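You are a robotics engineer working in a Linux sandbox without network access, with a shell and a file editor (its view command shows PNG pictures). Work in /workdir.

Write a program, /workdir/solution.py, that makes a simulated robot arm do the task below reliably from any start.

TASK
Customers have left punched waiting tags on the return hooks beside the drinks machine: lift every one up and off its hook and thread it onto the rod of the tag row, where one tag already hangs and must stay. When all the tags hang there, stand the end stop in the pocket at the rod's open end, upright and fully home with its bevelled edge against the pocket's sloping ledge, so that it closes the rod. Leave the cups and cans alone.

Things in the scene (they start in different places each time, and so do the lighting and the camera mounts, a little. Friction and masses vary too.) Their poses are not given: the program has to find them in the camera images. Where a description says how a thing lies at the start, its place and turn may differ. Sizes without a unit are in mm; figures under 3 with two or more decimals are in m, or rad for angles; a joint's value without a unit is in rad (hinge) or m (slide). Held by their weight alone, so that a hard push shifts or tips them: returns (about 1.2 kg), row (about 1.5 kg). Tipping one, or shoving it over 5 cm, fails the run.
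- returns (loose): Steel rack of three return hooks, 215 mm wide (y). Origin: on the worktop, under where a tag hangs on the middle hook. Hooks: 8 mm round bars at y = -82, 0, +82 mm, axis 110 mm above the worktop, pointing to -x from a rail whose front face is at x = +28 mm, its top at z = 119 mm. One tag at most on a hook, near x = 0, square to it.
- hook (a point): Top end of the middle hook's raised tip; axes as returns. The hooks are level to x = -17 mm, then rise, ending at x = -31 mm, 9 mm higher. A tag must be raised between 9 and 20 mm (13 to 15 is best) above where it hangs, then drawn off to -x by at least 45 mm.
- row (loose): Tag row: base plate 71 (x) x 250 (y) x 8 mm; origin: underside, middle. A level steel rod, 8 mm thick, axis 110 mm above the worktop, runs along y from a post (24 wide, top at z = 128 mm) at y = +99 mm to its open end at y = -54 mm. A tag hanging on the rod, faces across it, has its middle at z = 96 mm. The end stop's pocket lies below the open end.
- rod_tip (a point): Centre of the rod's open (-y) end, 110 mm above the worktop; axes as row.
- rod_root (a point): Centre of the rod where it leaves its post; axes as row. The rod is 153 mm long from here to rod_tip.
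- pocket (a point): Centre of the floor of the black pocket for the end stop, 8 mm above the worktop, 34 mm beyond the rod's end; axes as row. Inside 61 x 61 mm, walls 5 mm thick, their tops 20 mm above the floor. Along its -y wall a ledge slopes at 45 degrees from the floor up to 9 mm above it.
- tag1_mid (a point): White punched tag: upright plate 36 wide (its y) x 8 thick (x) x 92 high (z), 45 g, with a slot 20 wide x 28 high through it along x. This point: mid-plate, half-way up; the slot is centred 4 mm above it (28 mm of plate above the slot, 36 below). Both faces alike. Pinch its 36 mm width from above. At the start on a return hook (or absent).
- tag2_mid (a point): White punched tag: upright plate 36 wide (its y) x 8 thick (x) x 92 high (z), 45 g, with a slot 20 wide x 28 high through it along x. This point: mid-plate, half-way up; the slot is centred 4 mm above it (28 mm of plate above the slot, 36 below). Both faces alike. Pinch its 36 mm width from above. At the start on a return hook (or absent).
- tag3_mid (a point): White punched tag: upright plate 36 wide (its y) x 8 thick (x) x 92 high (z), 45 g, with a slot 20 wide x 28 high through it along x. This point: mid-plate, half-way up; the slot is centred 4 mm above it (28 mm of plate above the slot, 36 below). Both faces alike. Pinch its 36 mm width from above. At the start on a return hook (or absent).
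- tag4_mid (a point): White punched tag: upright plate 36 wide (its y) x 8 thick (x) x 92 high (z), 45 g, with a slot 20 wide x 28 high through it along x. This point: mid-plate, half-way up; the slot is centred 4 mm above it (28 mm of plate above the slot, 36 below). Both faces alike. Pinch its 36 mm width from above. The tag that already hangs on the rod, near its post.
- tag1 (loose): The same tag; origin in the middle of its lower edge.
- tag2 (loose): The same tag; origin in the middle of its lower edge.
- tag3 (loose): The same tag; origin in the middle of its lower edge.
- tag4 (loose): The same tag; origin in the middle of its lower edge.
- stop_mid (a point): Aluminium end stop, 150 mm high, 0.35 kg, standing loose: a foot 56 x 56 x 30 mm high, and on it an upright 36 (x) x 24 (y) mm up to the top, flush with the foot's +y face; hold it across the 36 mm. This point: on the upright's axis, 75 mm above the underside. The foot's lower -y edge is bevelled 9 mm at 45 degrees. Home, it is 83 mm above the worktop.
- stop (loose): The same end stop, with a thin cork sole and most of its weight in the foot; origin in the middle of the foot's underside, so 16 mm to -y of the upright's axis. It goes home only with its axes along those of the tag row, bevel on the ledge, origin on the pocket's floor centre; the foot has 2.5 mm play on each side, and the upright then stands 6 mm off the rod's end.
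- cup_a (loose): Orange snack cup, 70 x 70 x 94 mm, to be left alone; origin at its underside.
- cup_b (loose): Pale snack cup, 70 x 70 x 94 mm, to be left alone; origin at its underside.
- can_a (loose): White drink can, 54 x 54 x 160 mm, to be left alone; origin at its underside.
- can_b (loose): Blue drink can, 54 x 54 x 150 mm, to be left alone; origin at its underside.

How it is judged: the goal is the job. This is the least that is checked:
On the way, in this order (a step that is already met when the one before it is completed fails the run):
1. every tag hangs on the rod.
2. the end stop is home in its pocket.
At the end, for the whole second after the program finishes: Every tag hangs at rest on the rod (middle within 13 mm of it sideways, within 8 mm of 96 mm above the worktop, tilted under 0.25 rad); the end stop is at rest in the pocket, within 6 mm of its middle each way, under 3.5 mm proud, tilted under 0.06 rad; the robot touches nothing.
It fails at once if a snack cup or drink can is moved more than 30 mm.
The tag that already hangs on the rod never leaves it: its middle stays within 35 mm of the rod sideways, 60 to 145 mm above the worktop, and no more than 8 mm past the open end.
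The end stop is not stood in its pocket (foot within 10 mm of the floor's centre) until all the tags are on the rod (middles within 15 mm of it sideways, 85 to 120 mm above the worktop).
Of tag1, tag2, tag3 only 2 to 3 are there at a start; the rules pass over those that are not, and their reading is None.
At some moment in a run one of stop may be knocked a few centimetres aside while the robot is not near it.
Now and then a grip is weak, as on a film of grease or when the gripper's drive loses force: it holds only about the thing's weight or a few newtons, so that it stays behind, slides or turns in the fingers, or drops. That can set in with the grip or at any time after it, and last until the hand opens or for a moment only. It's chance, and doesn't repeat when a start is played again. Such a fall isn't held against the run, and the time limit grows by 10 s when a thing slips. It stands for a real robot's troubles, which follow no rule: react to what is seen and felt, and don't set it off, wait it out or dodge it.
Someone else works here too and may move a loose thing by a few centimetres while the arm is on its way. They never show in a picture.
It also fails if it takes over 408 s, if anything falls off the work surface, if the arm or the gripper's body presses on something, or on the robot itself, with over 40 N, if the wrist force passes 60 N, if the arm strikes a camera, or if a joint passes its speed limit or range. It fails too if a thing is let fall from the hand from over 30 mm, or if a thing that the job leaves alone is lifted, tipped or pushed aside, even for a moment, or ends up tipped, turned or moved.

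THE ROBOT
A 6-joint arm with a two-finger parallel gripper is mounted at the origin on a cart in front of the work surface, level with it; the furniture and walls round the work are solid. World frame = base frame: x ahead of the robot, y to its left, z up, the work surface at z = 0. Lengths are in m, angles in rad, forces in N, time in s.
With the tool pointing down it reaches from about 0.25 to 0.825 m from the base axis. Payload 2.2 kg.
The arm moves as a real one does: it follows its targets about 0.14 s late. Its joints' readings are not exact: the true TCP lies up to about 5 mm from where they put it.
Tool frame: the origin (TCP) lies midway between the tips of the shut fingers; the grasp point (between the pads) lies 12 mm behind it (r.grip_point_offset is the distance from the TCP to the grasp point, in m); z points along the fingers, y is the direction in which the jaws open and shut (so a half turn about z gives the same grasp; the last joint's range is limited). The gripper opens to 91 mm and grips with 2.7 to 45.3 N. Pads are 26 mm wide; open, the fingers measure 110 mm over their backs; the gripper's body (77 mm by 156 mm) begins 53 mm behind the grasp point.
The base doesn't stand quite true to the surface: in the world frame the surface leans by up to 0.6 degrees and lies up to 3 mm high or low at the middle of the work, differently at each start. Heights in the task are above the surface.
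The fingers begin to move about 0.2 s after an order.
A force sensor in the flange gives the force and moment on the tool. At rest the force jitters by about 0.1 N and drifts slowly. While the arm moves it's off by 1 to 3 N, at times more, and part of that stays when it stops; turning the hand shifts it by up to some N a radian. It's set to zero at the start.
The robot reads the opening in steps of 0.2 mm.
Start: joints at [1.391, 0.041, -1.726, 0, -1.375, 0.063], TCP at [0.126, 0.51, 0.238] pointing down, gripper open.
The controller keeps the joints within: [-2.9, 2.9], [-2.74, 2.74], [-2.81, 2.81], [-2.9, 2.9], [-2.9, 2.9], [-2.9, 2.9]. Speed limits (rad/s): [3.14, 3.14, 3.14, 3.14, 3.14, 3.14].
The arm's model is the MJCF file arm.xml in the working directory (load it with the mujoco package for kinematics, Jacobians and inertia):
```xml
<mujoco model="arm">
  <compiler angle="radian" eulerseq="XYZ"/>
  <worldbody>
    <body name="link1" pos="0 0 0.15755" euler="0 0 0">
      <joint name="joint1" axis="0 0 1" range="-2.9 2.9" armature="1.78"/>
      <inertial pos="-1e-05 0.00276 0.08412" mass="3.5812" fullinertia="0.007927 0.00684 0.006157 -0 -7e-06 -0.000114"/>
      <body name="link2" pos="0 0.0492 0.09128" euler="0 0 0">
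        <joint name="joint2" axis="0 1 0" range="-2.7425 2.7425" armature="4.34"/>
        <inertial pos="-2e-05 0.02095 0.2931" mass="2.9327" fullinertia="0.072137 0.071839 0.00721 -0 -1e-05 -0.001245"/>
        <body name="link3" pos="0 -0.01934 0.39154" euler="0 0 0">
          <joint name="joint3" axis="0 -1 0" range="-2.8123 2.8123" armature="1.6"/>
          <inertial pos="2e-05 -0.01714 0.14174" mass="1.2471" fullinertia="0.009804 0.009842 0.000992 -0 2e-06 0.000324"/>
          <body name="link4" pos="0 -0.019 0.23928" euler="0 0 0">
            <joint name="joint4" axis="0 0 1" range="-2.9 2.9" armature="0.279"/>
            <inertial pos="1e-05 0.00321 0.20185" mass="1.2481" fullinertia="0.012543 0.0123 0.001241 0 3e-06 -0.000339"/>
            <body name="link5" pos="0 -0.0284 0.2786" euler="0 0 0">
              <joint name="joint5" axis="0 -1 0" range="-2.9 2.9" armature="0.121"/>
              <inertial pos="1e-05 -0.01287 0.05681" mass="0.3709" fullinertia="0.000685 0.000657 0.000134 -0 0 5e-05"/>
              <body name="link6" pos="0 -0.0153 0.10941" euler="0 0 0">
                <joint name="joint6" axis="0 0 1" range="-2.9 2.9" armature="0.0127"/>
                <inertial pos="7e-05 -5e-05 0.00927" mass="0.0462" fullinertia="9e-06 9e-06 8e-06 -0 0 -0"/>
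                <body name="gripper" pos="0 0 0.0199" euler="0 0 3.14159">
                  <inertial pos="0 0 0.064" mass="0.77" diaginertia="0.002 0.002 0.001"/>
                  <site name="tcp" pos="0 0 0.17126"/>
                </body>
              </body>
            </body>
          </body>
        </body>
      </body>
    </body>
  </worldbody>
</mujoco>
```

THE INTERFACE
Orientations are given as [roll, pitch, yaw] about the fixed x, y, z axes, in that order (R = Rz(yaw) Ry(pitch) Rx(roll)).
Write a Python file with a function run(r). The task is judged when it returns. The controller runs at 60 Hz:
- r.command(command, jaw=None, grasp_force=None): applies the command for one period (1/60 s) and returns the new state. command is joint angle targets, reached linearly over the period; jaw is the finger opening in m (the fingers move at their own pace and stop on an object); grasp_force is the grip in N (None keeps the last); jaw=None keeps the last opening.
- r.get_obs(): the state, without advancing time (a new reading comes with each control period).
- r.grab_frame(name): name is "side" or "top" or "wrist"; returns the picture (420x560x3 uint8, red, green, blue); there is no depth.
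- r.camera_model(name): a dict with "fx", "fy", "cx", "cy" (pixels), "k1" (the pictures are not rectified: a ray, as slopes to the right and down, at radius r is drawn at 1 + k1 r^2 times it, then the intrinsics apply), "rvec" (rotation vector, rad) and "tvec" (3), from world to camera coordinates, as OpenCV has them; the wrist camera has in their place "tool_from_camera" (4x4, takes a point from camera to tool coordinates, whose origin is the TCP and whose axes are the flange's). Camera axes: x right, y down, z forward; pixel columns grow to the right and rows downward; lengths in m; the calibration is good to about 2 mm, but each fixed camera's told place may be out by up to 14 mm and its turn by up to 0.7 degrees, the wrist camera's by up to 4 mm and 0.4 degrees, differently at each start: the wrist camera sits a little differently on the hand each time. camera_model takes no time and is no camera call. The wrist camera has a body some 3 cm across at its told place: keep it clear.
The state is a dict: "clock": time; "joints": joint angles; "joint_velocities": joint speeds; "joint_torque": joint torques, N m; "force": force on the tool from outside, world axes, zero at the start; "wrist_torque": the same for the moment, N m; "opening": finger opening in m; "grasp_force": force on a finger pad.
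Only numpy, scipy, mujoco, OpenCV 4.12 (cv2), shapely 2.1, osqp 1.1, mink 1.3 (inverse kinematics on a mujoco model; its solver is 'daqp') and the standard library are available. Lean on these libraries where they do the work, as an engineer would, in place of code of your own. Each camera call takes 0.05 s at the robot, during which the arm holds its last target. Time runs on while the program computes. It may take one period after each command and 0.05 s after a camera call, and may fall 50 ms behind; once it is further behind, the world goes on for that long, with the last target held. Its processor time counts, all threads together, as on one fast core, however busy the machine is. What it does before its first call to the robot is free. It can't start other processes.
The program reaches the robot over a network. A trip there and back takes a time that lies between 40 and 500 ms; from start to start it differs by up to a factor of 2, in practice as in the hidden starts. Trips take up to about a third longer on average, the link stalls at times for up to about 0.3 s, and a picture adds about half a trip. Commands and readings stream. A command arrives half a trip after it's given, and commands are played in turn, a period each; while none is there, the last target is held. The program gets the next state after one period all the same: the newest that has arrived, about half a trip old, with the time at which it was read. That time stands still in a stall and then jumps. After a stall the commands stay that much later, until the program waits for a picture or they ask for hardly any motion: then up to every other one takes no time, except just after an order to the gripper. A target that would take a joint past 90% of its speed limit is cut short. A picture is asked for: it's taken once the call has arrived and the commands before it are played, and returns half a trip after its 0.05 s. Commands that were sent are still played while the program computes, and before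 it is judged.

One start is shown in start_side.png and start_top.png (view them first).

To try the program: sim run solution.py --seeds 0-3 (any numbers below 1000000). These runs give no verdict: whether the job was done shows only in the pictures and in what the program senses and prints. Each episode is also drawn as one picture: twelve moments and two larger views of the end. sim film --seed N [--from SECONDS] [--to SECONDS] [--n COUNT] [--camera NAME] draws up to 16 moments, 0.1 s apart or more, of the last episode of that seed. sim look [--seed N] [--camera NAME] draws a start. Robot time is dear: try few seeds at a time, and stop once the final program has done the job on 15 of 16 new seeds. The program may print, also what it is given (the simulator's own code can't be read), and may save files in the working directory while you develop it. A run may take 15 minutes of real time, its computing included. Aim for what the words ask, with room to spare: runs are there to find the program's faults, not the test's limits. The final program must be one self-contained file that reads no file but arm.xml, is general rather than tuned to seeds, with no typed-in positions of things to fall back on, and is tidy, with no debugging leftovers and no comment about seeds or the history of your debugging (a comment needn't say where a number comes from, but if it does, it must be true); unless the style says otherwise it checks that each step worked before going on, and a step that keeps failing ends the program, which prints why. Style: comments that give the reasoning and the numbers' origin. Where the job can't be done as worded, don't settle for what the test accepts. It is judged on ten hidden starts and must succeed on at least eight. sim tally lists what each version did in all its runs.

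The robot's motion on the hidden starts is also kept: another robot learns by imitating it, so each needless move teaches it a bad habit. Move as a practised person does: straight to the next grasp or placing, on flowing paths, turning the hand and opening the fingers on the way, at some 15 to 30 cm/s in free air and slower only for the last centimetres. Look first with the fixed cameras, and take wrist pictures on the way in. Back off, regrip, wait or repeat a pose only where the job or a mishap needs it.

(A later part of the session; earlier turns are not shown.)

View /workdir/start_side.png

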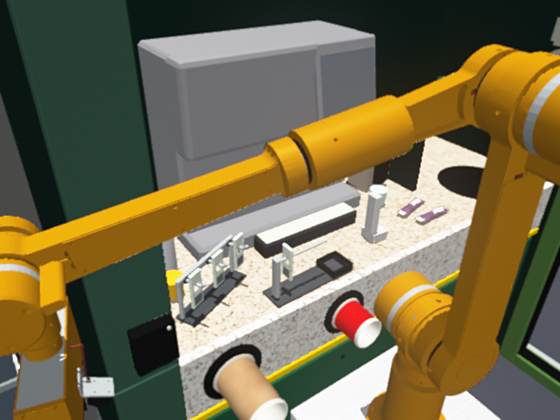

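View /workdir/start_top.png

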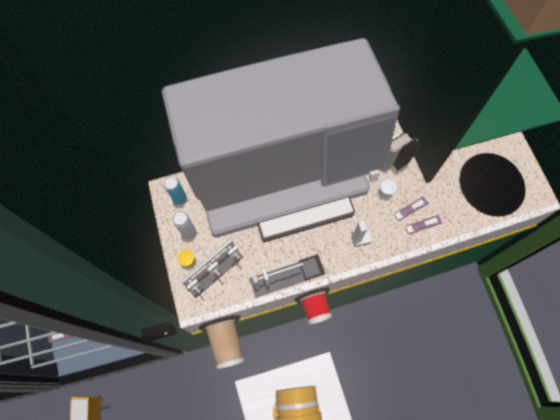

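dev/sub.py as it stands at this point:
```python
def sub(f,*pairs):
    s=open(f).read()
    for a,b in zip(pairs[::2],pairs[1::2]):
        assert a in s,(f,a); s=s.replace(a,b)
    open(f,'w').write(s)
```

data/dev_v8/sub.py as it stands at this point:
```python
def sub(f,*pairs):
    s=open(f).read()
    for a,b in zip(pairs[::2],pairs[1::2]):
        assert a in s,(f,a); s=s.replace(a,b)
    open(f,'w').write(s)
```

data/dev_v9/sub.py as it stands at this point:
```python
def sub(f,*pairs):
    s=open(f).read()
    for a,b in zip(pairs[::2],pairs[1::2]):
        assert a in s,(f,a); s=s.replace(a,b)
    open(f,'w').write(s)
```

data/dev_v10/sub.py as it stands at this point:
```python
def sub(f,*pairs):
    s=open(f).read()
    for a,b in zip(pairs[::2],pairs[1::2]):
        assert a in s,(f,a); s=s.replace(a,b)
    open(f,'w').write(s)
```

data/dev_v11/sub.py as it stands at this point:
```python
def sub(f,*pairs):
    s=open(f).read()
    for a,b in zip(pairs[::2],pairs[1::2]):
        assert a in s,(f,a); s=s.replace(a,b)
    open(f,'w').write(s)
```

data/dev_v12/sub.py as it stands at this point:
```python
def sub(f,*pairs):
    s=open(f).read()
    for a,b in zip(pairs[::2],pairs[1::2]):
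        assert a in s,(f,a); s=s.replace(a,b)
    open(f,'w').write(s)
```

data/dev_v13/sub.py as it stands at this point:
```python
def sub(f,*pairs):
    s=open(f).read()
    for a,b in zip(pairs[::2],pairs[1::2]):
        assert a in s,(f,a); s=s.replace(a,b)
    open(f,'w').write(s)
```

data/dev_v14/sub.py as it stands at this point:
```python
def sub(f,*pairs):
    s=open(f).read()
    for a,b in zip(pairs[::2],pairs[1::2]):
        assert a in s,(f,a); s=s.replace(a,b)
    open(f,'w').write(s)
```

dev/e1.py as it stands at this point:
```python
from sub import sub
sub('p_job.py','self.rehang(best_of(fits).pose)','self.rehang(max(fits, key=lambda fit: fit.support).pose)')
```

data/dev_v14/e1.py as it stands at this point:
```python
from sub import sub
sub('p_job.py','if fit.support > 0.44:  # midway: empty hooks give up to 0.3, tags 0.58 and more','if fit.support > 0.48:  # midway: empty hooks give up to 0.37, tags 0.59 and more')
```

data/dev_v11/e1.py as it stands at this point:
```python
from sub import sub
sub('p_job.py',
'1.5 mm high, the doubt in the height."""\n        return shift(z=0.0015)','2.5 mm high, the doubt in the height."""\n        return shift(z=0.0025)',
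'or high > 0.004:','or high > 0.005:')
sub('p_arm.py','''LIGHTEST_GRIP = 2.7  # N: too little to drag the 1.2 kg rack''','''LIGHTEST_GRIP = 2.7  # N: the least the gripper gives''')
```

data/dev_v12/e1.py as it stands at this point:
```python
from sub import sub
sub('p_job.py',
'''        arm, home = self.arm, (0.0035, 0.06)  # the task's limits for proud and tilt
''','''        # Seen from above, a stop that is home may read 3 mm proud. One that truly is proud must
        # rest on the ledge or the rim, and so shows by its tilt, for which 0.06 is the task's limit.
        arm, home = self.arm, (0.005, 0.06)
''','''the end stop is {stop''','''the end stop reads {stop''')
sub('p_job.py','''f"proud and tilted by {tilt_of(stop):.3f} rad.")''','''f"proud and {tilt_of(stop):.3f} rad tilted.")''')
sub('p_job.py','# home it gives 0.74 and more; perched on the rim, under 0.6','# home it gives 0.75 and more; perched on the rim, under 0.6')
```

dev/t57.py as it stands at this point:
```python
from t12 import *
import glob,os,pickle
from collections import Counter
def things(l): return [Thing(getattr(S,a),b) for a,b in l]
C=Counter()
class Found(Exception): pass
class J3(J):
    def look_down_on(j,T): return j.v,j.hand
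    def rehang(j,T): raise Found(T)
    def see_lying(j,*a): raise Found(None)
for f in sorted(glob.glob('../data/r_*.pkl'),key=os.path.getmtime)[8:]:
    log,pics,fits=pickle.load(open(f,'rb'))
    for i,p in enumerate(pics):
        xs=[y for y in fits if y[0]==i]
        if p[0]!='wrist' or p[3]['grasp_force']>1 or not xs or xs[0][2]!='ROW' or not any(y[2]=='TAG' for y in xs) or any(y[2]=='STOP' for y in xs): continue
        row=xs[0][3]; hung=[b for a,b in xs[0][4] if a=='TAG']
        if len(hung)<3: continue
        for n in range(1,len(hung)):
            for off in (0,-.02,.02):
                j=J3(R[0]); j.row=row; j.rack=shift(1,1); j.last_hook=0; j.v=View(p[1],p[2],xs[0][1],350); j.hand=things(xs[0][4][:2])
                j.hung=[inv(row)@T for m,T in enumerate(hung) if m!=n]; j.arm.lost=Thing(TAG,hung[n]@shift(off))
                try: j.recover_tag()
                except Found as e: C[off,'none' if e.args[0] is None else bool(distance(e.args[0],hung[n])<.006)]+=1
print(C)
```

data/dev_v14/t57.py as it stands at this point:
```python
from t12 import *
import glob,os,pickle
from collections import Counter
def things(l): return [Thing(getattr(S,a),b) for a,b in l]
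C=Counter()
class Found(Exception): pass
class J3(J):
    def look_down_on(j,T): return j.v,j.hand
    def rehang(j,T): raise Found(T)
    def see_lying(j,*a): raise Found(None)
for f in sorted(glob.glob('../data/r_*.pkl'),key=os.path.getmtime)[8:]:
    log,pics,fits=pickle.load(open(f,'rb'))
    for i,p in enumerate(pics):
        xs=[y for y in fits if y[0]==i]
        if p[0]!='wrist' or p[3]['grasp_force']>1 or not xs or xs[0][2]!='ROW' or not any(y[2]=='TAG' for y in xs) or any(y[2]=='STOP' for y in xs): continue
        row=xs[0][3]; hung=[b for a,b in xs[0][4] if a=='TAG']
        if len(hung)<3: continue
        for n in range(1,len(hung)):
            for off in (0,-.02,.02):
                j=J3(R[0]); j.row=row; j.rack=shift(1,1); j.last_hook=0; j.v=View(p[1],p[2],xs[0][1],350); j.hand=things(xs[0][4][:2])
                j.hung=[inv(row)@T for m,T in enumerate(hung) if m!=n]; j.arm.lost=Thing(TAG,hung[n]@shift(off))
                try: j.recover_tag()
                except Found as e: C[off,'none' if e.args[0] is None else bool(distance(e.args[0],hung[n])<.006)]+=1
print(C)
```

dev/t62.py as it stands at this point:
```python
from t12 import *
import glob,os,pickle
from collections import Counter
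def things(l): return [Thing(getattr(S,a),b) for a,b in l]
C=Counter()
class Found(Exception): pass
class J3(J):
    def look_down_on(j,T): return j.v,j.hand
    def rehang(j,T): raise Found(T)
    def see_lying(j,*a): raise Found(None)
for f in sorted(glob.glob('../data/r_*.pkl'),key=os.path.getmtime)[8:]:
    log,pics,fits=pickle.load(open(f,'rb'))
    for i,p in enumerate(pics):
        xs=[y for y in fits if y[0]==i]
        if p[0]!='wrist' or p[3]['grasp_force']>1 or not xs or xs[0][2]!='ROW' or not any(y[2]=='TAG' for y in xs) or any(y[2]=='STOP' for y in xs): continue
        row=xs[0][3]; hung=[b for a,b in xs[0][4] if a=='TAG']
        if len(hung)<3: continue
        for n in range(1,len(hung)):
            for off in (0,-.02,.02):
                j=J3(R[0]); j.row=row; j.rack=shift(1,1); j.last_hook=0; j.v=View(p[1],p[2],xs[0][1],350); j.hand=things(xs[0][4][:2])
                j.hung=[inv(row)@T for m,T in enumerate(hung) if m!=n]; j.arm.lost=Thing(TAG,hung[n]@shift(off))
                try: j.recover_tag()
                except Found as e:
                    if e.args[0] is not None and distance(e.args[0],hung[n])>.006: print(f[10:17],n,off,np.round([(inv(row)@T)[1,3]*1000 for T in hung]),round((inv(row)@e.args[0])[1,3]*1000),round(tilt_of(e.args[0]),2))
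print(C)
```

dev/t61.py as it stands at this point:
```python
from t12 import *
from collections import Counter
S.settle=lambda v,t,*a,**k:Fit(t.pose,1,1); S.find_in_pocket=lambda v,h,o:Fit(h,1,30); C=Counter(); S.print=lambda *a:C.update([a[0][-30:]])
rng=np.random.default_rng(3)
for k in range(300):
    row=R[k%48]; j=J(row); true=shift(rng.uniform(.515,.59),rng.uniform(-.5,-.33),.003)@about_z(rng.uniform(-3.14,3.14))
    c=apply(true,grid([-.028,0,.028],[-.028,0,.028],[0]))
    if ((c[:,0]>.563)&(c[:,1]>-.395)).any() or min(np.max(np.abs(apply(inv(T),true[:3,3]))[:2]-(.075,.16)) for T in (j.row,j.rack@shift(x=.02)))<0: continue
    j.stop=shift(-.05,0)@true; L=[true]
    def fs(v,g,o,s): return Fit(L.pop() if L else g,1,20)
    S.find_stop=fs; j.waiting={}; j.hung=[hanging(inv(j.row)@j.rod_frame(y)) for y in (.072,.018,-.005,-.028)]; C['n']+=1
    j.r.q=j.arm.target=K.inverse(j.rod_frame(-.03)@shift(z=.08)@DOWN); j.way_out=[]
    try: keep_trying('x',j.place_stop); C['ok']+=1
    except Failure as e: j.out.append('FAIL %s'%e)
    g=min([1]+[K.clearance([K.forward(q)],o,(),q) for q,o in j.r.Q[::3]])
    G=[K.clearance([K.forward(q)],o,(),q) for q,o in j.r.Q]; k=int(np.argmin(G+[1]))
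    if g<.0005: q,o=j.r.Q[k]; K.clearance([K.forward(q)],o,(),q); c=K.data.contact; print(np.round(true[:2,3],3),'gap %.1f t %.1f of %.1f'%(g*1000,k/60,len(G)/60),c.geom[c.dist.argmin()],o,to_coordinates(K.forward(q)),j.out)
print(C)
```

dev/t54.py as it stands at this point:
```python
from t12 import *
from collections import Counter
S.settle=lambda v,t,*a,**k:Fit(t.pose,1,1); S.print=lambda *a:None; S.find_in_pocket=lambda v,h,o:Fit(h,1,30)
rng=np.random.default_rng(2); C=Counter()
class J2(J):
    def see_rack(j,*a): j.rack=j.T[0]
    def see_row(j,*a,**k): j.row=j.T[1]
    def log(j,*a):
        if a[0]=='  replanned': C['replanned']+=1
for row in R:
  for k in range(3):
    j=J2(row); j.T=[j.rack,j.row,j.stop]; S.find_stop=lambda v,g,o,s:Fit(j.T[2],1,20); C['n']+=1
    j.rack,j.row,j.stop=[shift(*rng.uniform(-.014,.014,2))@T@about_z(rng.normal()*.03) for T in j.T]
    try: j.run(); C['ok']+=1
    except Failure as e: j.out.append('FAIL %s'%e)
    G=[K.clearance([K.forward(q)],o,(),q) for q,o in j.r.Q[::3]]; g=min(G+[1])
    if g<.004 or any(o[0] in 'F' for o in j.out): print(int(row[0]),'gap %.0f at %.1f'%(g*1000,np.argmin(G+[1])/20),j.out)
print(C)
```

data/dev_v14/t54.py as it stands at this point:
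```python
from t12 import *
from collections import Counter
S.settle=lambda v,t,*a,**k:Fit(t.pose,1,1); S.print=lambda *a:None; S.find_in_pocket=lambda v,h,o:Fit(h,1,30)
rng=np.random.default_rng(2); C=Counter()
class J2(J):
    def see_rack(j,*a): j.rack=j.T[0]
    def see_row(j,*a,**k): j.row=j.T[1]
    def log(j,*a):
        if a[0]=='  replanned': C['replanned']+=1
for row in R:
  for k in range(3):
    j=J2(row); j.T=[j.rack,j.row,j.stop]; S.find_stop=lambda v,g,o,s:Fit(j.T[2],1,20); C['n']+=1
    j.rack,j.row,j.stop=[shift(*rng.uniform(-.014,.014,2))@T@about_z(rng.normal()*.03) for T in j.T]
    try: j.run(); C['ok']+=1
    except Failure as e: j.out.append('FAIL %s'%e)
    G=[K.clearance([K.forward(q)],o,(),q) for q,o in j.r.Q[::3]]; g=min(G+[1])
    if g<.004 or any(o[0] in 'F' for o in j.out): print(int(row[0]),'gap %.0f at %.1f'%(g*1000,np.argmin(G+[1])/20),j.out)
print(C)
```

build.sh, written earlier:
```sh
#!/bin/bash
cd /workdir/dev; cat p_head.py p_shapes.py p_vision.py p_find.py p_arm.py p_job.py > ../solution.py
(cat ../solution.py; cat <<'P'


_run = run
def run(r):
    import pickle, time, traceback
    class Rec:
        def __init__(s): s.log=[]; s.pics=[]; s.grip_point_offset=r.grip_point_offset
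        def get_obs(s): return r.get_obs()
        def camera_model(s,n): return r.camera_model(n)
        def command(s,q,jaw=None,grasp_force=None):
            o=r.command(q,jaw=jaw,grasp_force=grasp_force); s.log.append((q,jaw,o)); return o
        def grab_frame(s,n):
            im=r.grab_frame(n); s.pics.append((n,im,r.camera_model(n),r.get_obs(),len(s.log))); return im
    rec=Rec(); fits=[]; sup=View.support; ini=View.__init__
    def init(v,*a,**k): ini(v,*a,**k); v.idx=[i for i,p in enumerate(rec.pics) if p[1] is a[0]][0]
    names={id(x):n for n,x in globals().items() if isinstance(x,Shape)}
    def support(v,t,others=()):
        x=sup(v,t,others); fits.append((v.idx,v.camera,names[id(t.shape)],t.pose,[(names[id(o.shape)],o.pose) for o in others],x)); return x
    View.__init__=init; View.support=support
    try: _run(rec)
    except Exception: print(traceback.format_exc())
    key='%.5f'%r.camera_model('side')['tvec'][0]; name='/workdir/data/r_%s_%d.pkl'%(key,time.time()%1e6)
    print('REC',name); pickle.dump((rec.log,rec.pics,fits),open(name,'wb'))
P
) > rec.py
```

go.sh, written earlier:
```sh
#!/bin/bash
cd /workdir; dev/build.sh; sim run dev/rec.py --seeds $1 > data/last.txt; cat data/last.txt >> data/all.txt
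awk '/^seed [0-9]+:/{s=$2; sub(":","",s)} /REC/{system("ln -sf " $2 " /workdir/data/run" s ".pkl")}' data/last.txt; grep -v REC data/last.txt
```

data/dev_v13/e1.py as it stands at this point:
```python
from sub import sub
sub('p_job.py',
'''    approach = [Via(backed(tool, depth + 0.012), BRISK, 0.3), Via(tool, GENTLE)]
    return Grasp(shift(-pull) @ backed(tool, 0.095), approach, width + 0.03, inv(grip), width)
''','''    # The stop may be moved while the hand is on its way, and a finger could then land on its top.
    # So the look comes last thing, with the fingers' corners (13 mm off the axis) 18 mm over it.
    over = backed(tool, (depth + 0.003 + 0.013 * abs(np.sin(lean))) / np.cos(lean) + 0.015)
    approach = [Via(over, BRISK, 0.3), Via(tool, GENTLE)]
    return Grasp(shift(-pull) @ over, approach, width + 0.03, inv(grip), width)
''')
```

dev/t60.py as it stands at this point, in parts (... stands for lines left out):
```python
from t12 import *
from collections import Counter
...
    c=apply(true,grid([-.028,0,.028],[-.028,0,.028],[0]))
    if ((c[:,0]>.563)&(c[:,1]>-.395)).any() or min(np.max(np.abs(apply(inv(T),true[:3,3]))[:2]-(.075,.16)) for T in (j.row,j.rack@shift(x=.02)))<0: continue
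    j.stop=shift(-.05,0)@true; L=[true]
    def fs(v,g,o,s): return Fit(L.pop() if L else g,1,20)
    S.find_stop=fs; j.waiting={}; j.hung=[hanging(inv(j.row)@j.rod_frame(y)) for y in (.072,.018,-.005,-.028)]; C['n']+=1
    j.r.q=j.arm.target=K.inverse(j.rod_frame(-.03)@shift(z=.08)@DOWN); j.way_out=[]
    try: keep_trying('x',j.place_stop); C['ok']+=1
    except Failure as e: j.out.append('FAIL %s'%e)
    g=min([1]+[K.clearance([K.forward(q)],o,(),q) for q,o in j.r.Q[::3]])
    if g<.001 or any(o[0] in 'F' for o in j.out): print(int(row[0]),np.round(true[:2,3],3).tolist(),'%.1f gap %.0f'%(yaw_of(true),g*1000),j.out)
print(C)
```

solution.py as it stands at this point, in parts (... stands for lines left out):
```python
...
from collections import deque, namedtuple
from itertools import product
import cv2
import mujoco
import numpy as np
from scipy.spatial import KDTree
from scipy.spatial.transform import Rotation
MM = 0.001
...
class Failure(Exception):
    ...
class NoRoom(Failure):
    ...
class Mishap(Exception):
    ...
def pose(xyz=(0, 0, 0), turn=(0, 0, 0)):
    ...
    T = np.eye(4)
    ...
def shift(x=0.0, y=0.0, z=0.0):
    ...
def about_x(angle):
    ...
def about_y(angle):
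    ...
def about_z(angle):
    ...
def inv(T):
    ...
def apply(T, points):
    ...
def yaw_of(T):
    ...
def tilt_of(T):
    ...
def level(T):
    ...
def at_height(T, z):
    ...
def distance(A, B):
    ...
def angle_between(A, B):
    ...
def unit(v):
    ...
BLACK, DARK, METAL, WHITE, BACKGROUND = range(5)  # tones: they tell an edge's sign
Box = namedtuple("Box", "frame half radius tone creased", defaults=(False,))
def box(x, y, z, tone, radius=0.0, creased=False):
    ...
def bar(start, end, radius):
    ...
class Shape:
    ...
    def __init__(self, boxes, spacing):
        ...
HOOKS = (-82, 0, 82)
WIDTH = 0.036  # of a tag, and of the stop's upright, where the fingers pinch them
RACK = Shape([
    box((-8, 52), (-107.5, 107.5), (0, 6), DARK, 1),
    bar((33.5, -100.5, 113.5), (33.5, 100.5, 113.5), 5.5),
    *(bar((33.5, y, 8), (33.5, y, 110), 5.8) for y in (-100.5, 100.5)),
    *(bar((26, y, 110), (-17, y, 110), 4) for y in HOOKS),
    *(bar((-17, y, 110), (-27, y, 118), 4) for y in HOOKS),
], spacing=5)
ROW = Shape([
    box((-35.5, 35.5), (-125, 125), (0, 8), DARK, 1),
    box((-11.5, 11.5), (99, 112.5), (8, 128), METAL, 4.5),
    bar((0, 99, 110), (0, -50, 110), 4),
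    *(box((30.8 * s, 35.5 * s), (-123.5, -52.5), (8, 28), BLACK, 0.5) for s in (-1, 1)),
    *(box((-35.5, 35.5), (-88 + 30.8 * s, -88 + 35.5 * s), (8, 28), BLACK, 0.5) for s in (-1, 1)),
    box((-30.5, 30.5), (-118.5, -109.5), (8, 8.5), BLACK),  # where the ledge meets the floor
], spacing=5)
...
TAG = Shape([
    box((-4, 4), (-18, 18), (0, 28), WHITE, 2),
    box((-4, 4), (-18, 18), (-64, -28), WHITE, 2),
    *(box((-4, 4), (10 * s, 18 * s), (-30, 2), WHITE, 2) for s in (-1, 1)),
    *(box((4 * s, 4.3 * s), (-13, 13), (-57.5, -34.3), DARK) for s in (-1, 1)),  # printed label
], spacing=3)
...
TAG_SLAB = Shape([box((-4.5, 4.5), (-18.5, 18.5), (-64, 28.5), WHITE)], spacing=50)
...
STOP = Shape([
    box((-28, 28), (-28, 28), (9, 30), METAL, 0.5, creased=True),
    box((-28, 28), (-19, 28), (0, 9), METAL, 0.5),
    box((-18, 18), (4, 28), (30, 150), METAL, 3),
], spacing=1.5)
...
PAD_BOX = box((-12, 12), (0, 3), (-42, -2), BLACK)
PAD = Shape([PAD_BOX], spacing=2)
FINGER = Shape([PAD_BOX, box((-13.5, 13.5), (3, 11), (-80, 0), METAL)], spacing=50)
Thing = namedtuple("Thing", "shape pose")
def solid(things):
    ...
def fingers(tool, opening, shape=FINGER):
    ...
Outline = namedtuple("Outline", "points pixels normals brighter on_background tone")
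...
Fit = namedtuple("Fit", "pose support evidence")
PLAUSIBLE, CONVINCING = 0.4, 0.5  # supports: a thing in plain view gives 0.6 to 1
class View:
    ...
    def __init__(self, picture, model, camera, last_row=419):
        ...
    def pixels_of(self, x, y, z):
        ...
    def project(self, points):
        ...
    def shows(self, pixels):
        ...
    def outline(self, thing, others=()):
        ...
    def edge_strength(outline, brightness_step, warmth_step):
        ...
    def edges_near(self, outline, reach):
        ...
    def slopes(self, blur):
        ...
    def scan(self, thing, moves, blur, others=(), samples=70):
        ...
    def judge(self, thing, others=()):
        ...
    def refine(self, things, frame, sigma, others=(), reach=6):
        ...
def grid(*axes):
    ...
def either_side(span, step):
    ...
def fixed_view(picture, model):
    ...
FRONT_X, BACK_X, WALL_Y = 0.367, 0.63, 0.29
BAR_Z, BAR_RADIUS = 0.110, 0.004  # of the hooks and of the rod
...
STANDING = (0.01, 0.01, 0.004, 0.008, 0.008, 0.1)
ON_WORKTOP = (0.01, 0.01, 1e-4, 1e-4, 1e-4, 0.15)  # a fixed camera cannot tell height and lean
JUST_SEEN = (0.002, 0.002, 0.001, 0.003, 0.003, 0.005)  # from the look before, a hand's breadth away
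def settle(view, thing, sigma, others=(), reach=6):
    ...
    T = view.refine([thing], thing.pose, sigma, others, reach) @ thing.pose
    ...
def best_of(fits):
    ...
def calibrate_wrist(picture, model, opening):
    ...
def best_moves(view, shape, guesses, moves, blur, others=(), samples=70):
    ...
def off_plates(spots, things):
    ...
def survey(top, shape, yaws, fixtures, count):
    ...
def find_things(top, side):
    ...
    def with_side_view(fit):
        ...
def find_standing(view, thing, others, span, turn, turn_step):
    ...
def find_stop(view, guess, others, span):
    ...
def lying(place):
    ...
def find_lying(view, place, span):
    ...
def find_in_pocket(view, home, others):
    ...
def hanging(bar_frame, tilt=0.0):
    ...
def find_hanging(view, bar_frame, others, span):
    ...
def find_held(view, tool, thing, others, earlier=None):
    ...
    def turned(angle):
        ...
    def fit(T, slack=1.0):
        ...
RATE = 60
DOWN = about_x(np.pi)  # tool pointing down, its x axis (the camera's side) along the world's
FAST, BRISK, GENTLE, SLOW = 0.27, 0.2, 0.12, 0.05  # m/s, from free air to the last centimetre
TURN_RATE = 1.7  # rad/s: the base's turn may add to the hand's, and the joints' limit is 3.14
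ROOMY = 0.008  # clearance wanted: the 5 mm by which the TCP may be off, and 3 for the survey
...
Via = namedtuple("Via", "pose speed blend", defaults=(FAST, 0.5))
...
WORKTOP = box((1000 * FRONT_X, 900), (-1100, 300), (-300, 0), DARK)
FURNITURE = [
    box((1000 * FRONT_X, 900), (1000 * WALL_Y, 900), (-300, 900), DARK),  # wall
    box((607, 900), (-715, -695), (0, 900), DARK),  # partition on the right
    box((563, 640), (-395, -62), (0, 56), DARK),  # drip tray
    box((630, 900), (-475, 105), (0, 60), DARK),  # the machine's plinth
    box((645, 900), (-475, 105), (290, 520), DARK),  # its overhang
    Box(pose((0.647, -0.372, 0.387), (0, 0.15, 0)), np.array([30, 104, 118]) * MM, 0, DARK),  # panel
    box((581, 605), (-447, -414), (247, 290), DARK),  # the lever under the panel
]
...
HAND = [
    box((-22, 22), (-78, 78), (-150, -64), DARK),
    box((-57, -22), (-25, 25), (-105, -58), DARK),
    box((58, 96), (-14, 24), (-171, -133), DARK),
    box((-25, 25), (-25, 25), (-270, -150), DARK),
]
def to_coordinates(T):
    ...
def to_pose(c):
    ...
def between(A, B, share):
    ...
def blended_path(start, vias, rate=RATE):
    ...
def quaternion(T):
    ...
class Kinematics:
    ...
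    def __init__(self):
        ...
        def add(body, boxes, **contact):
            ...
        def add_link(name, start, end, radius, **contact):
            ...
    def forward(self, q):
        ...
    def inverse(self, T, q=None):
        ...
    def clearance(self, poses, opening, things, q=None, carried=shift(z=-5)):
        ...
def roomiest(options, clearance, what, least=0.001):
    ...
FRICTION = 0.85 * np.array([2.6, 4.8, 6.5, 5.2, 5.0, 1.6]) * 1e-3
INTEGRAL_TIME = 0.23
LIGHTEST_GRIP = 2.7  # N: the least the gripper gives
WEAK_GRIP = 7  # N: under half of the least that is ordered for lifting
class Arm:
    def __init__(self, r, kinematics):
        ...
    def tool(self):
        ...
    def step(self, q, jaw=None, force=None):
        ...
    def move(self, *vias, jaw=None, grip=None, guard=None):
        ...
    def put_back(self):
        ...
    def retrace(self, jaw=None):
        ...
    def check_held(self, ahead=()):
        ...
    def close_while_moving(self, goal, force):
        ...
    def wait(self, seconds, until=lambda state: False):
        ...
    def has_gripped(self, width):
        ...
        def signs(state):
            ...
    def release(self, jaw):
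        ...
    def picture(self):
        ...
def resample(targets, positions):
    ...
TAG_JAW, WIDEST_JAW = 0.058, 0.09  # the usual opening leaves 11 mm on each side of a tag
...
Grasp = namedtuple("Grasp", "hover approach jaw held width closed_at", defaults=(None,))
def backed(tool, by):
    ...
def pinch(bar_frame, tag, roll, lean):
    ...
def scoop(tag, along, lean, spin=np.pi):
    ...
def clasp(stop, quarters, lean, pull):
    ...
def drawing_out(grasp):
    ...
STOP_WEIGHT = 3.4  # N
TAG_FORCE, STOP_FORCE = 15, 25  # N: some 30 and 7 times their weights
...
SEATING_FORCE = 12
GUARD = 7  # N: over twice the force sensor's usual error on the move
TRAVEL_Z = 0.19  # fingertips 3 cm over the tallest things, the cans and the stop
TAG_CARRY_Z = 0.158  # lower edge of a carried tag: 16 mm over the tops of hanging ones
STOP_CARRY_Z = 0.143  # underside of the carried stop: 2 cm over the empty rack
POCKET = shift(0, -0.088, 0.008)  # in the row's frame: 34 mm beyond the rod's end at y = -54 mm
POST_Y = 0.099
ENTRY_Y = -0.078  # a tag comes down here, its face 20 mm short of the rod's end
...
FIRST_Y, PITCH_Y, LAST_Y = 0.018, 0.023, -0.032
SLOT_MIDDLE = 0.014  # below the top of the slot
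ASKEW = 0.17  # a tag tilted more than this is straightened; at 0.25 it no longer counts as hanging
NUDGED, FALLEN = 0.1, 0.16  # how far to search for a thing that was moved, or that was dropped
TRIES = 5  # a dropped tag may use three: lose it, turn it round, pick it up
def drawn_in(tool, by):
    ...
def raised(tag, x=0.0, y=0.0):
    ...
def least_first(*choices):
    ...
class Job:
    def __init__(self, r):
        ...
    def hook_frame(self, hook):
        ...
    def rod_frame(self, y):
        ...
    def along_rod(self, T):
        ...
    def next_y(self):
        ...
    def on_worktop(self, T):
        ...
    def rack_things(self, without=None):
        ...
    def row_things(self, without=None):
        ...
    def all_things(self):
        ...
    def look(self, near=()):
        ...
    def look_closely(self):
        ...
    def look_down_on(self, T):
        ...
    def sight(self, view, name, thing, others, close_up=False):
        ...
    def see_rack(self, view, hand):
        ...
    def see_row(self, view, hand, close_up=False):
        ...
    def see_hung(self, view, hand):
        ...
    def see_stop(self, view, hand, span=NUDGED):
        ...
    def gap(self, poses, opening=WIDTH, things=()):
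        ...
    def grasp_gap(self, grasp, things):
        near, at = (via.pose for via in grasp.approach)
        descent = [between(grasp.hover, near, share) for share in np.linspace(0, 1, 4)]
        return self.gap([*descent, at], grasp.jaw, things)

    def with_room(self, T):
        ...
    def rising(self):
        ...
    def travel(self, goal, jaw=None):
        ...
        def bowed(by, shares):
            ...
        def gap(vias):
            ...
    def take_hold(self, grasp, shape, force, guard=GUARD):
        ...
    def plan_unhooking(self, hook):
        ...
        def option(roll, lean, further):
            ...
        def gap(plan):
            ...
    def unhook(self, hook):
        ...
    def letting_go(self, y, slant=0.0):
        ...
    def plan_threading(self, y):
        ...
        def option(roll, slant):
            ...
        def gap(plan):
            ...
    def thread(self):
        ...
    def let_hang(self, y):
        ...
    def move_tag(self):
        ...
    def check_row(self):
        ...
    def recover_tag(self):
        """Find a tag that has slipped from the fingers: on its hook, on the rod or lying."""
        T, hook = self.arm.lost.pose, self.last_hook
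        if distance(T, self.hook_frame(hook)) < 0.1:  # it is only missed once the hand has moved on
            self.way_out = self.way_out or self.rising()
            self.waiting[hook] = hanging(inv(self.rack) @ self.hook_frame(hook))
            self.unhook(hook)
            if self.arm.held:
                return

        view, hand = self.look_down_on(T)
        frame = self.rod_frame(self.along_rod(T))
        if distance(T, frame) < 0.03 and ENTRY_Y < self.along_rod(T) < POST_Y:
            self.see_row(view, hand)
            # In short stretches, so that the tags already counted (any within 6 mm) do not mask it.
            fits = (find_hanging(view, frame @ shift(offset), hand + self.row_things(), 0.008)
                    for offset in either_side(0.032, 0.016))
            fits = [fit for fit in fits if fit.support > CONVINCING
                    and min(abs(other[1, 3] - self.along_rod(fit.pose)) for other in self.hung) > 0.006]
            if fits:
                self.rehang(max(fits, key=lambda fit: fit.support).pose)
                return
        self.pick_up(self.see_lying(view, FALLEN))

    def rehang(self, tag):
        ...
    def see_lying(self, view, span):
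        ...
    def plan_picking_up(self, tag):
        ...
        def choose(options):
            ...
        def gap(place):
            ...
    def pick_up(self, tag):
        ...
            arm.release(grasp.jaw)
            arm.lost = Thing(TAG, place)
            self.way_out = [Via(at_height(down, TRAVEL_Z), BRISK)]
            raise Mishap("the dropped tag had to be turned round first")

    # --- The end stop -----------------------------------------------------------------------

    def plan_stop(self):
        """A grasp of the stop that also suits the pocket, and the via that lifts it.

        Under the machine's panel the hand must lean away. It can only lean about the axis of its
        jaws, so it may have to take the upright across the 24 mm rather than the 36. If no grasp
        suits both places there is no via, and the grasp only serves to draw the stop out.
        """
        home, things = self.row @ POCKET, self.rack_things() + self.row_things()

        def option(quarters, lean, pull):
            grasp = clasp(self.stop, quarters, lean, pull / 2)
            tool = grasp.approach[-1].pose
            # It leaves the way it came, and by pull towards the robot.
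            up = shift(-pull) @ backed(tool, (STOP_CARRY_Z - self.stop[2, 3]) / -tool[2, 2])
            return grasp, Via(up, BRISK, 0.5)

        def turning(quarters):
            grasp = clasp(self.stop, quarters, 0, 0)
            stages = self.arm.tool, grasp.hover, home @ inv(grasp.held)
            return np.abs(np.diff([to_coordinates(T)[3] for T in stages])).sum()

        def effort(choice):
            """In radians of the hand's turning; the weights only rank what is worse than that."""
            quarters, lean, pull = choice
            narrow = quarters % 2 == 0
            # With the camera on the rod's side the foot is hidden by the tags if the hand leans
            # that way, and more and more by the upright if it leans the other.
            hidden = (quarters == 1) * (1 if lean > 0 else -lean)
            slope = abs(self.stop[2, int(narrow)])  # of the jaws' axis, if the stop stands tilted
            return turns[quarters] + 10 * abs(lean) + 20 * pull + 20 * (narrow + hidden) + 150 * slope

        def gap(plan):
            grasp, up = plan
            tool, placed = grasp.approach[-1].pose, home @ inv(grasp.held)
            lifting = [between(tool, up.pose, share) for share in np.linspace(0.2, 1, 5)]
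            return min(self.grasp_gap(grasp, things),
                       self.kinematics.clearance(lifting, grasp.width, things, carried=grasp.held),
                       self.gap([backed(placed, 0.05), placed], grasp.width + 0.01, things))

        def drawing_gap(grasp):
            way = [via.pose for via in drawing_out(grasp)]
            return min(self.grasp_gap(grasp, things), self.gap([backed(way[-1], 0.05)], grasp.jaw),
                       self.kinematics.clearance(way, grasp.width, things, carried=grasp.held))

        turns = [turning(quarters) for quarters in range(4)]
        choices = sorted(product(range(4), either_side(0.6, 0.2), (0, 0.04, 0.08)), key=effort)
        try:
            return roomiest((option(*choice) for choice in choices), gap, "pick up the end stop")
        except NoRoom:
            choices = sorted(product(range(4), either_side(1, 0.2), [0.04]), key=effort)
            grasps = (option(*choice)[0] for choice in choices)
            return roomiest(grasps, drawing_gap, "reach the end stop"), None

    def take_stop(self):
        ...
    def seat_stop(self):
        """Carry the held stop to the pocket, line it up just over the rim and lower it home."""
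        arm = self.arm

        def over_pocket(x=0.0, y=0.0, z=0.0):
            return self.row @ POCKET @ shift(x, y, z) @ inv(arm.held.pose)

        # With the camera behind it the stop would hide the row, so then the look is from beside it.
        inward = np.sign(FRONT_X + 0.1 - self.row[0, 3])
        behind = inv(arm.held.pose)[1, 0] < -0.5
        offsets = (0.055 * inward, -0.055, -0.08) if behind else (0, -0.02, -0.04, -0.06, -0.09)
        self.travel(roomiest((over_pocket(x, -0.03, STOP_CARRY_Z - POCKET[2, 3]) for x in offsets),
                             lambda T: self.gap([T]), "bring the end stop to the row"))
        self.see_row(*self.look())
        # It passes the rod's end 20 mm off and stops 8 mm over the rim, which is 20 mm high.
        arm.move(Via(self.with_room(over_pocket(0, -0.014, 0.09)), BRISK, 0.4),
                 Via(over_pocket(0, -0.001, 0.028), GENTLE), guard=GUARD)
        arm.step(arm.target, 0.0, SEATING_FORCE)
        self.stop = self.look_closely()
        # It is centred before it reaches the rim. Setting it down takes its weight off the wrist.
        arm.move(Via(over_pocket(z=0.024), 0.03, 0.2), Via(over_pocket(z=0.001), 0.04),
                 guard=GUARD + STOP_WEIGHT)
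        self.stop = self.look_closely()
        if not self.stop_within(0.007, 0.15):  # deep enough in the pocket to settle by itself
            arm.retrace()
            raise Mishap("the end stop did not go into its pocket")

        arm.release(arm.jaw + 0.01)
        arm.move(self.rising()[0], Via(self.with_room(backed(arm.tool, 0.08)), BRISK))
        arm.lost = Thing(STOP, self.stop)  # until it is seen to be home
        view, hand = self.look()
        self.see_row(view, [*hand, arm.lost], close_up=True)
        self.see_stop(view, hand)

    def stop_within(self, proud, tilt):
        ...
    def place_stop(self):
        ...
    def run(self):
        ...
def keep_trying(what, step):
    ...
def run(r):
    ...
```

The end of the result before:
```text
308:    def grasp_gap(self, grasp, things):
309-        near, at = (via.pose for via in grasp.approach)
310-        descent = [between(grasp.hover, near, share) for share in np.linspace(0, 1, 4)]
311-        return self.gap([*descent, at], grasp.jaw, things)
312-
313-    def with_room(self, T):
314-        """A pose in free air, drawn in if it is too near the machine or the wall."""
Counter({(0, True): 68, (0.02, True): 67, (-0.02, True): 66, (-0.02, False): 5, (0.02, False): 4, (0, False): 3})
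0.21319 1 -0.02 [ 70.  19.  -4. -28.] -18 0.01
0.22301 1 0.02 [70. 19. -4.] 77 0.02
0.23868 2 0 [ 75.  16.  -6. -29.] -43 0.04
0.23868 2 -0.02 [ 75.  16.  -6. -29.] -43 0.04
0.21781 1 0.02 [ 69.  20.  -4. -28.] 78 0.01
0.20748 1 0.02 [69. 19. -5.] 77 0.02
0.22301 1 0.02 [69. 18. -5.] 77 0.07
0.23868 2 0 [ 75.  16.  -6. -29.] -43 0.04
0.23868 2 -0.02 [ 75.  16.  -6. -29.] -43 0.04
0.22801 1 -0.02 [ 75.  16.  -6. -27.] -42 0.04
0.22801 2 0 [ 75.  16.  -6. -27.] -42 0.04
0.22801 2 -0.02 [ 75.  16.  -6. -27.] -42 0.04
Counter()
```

```bash
cd /workdir/dev && cat > e1.py <<'E'
from sub import sub
sub('p_job.py','''            if fits:
                self.rehang(max(fits, key=lambda fit: fit.support).pose)
''','''            if fits:  # a neighbour's edges can mimic a tag, so each 20 mm away costs 0.1 of support
                self.rehang(max(fits, key=lambda fit: fit.support - 5 * distance(fit.pose, frame)).pose)
''',
'''        near, at = (via.pose for via in grasp.approach)
        descent = [between(grasp.hover, near, share) for share in np.linspace(0, 1, 4)]
        return self.gap([*descent, at], grasp.jaw, things)
''','''        near, at = (via.pose for via in grasp.approach)
        descent = [between(A, B, share) for A, B in ((grasp.hover, near), (near, at))
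                   for share in (0, 0.25, 0.5, 0.75)]
        return self.gap([*descent, at], grasp.jaw, things)
''')
E
python e1.py; cd ..; dev/build.sh; awk 'length>104' solution.py; cd dev; python t57.py; python t62.py; python t61.py; python t53.py | tail -5;python t54.py
```

```text
Counter({(0, True): 71, (-0.02, True): 67, (0.02, True): 67, (-0.02, False): 4, (0.02, False): 4})
0.21319 1 -0.02 [ 70.  19.  -4. -28.] -18 0.01
0.22301 1 0.02 [70. 19. -4.] 77 0.02
0.23868 2 -0.02 [ 75.  16.  -6. -29.] -43 0.04
0.21781 1 0.02 [ 69.  20.  -4. -28.] 78 0.01
0.20748 1 0.02 [69. 19. -5.] 77 0.02
0.22301 1 0.02 [69. 18. -5.] 77 0.07
0.23868 2 -0.02 [ 75.  16.  -6. -29.] -43 0.04
0.22801 2 -0.02 [ 75.  16.  -6. -27.] -42 0.04
Counter()
[ 0.54 -0.48] gap -0.0 t 2.9 of 10.0 [ 6 12] 0.066 [ 0.54 -0.48  0.16 -0.69 -0.26 -0.31] ['stop lean 0.40']
[ 0.53 -0.39] gap -0.3 t 3.5 of 11.2 [ 5 12] 0.066 [ 0.54 -0.4   0.14  1.93 -0.38 -0.15] ['stop lean 0.40']
Counter({'n': 173, 'ok': 170, 'wn away from the machine first': 20})
109 [0.557, -0.412] gap 3 3 ['stop lean 0.60', 'NARROW']
109 [0.558, -0.383] gap 8 8 ['FAIL no room to reach the end stop']
141 [0.553, -0.395] gap 8 8 ['FAIL no room to reach the end stop']
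Counter({'n': 601, 'ok': 599, 'turn>6': np.int64(43), 'hit': np.int64(0), 'hit things': np.int64(0)}) 9.782693377852043
Counter({'n': 144, 'ok': 144})
```

```bash
cd /workdir/dev && cat > e1.py <<'E'
from sub import sub
sub('p_job.py','approach = [Via(over, BRISK, 0.3), Via(tool, GENTLE)]','approach = [Via(over, BRISK, 0.2), Via(tool, GENTLE)]')
E
python e1.py; cd ..; dev/build.sh; cd dev; python t61.py; cd ..; dev/go.sh 801 | grep -v "hung\|hook" | awk '/^seed/||/peaks/||/While/{print} / stop \[/{p=1} p&&!/While/'; sim film --seed 801 --from 28 --to 43 --n 16 --camera wrist; cp $(ls -t pics/part_*_801.png | head -1) pics/b.png
```

View /workdir/pics/b.png

```text
[ 0.54 -0.48] gap -0.1 t 2.9 of 10.0 [ 6 12] 0.066 [ 0.54 -0.48  0.17 -0.69 -0.26 -0.31] ['stop lean 0.40']
[ 0.53 -0.39] gap -0.4 t 3.5 of 11.2 [ 5 12] 0.066 [ 0.54 -0.4   0.14  1.93 -0.38 -0.15] ['stop lean 0.40']
Counter({'n': 173, 'ok': 170, 'wn away from the machine first': 20})
seed 801: ran (30.69 s, 1.68 s of it while the program computed)
  peaks (forces smoothed over 0.04 s; joint_speed as a share of its limit): {'wrist_N': 1.58, 'joint_speed': 0.41}; upsets: ['stop knocked at 24.1 s']
    28.6 stop [  506.7  -468.3     5.2     0.      0.  -2813.6] [  553.2  -427.1     5.6     0.8    33.8 -2941.3] 0.78 35.2
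    Stopped: no room to reach the end stop
seed 801 drawn, picture: /workdir/pics/film_115_801.png
seed 801 drawn, picture: /workdir/pics/film_115_801.png
1 run
picture: /workdir/pics/part_21_801.png
```

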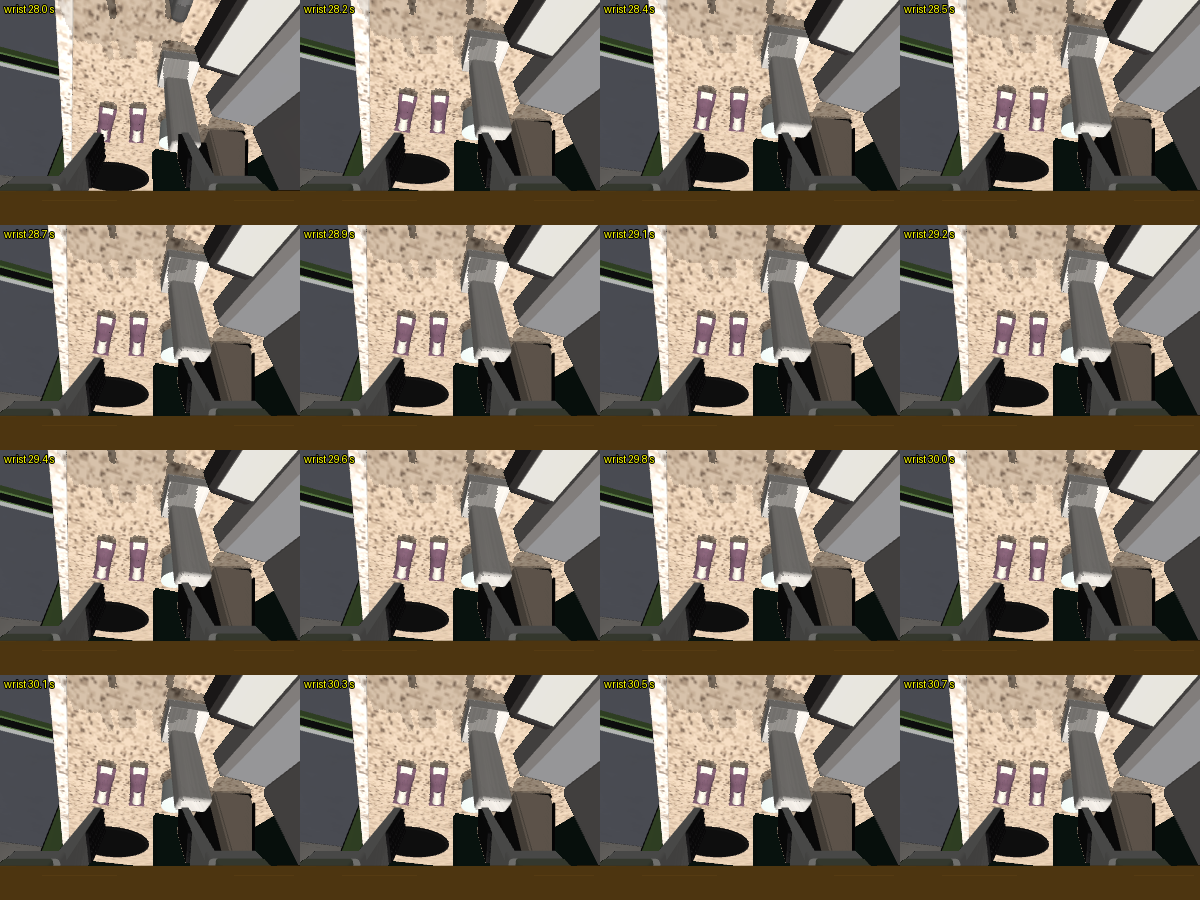

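```bash
cd /workdir/dev && cat > e1.py <<'E'
from sub import sub
sub('p_job.py',
'''            way = [via.pose for via in drawing_out(grasp)]
            return min(self.grasp_gap(grasp, things), self.gap([backed(way[-1], 0.05)], grasp.jaw),
                       self.kinematics.clearance(way, grasp.width, things, carried=grasp.held))
''','''            """The stop itself counts only where it ends up: it may start against the drip tray."""
            way = [via.pose for via in drawing_out(grasp)]
            return min(self.grasp_gap(grasp, things),
                       self.gap([*way, backed(way[-1], 0.05)], grasp.jaw, things),
                       self.kinematics.clearance(way[-1:], grasp.width, things, carried=grasp.held))
''',
'''        try:
            return roomiest((option(*choice) for choice in choices), gap, "pick up the end stop")
        except NoRoom:
''','''        plans = (option(*choice) for choice in choices)
        if self.stop[0, 3] < FRONT_X + 0.14:  # drawn out from here it would end too near the edge
            return roomiest(plans, gap, "pick up the end stop")
        try:
            return roomiest(plans, gap, "pick up the end stop", least=ROOMY / 2)
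        except NoRoom:
''')
E
python e1.py; cd ..; dev/build.sh; awk 'length>104' solution.py; cd dev; python t60.py;  python t53.py | tail -5; python - <<'E'
exec(open('t59.py').read().split('def who')[0]); j.arm.target=K.inverse(shift(.5,-.45,.17)@DOWN@about_z(-1.3)); t=time.time()
g,up=j.plan_stop(); print(up,to_coordinates(g.hover),g.width,j.grasp_gap(g,th),time.time()-t)
E
```

```text
109 [0.573, -0.495] 1.3 gap 8 ['stop lean 0.40', 'NARROW', 'FAIL no room to bring the end stop to the row']
110 [0.579, -0.444] -0.2 gap 3 ['stop lean 0.60', 'NARROW', 'FAIL no room to bring the end stop to the row']
Counter({'n': 173, 'ok': 171, 'wn away from the machine first': 28})
109 [0.557, -0.412] gap 3 3 ['stop lean 0.60', 'NARROW']
109 [0.558, -0.383] gap 8 8 ['FAIL no room to reach the end stop']
None [ 0.51 -0.45  0.18  0.19  0.14 -0.59] 0.024 0.008 0.42241835594177246
Traceback (most recent call last):
  File "/workdir/dev/t53.py", line 15, in <module>
    try: j.take_stop(); n=len(j.r.Q)-12; j.seat_stop(); C['ok']+=1; TT.append(j.r.t)
         ~~~~~~~~~~~^^
  File "/workdir/solution.py", line 1614, in take_stop
    raise Mishap("the end stop had to be drawn away from the machine first")
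solution.Mishap: the end stop had to be drawn away from the machine first
```

```bash
cd /workdir/dev && cat > e1.py <<'E'
from sub import sub
sub('p_job.py',
'''        # With the camera behind it the stop would hide the row, so then the look is from beside it.
        inward = np.sign(FRONT_X + 0.1 - self.row[0, 3])
        behind = inv(arm.held.pose)[1, 0] < -0.5
        offsets = (0.055 * inward, -0.055, -0.08) if behind else (0, -0.02, -0.04, -0.06, -0.09)
        self.travel(roomiest((over_pocket(x, -0.03, STOP_CARRY_Z - POCKET[2, 3]) for x in offsets),
                             lambda T: self.gap([T]), "bring the end stop to the row"))
''','''        self.travel(roomiest(self.over_row(arm.held.pose), lambda T: self.gap([T]),
                             "bring the end stop to the row"))
''',
'''    def plan_stop(self):
''','''    def over_row(self, held):
        """Tool poses for looking at the row with the stop held so, the best first."""
        # With the camera behind it the stop would hide the row, so then the look is from beside it.
        inward = np.sign(FRONT_X + 0.1 - self.row[0, 3])
        behind = inv(held)[1, 0] < -0.5
        offsets = (0.055 * inward, -0.055, -0.08) if behind else (0, -0.02, -0.04, -0.06, -0.09)
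        return [self.row @ shift(x, POCKET[1, 3] - 0.03, STOP_CARRY_Z) @ inv(held) for x in offsets]

    def plan_stop(self):
''',
'''                       self.gap([backed(placed, 0.05), placed], grasp.width + 0.01, things))
''','''                       max(self.gap([T]) for T in self.over_row(grasp.held)),
                       self.gap([backed(placed, 0.05), placed], grasp.width + 0.01, things))
''')
E
python e1.py; cd ..; dev/build.sh; awk 'length>104' solution.py; cd dev; sed -i "s/    except Failure as e: j.out.append('FAIL %s'%e)/    except Failure as e: j.out.append('FAIL %s'%e)\n    except Mishap: C['drawn']+=1; n=1/" t53.py; python t60.py;  python t53.py | tail -5; python t54.py; cd ..;  dev/go.sh 801 | grep -v "hung\|hook" | awk '/^seed/||/peaks/||/While/{print} / stop \[/{p=1} p&&!/While/'; sim film --seed 801 --from 29 --to 44 --n 16 --camera wrist; cp $(ls -t pics/part_*_801.png | head -1) pics/b.png
```

View /workdir/pics/b.png

```text
Counter({'n': 173, 'ok': 173, 'wn away from the machine first': 29})
109 [0.557, -0.412] gap 3 3 ['stop lean 0.60', 'NARROW']
109 [0.558, -0.383] gap 8 8 ['FAIL no room to reach the end stop']
Counter({'n': 601, 'ok': 599, 'turn>6': np.int64(43), 'drawn': 1, 'hit': np.int64(0), 'hit things': np.int64(0)}) 9.778130217028446
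Counter({'n': 144, 'ok': 144})
seed 801: ran (53.48 s, 2.18 s of it while the program computed)
  peaks (forces smoothed over 0.04 s; joint_speed as a share of its limit): {'wrist_N': 8.17, 'joint_speed': 0.59}; upsets: ['stop knocked at 24.1 s']
    While trying to move a tag to the rod: the grip was weak
    32.8 stop [  506.7  -468.3     5.2     0.      0.  -2813.6] [  552.9  -426.9     5.4     1.1    34.2 -2940.7] 0.78 35.2
    32.8   replanned
    35.4 grasp [ 564.6 -443.6  121.7   82.7 -598.7  187.6] 0.054
    While trying to stand the end stop in its pocket: the end stop had to be drawn away from the machine first
    41.4 stop [  472.9  -426.9     6.4     1.1    34.2 -2940.7] [  473.4  -427.2     2.6    13.    -13.1 -2953.5] 0.95 23.3
    41.4 grasp [  475.3  -442.1   107.8    -0.1   -13.5 -1382.7] 0.066
    46.8   held [ 0.8  1.7  2.1 17.8 -5.3  1.2] 0.79 25.0 0.036 [-0.3 -0.2 -2.6]
    46.8 row [471.7 119.5   0.3   0.5  -9.4 181.9] 0.91
    48.6   held [ 0.1 -0.9  0.4 -7.1 -0.3  0.6] 0.83 12.0 0.036 [-0.3 -0.  -2.4]
    48.6 row [475.  119.    1.2   0.6 -13.1 182.1] 0.91
    48.6   stop in pocket [-2.9 -0.8 27.5 -6.6  3.3  0.2]
    50.2   held [0.  0.6 0.2 2.4 0.  0. ] 0.94 12.0 0.036 [-1.7 -0.8  8. ]
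    50.2 row [475.  119.1   1.8   0.3 -14.9 181.4] 0.92
    50.2   stop in pocket [-0.1  0.5  1.6  3.   2.2  0.2]
    52.0 row [475.  119.8   2.    0.2 -14.5 181. ] 0.9
    52.0 seated 0.92
    52.0   stop at rest [ 0.   0.1  0.4  0.1  0.2 -4.7]
    Done: 3 tags hang on the rod, tilted by at most 0.06 rad; the end stop reads 0.4 mm proud and 0.000 rad tilted.
seed 801 drawn, picture: /workdir/pics/film_116_801.png
seed 801 drawn, picture: /workdir/pics/film_116_801.png
1 run
picture: /workdir/pics/part_22_801.png
```

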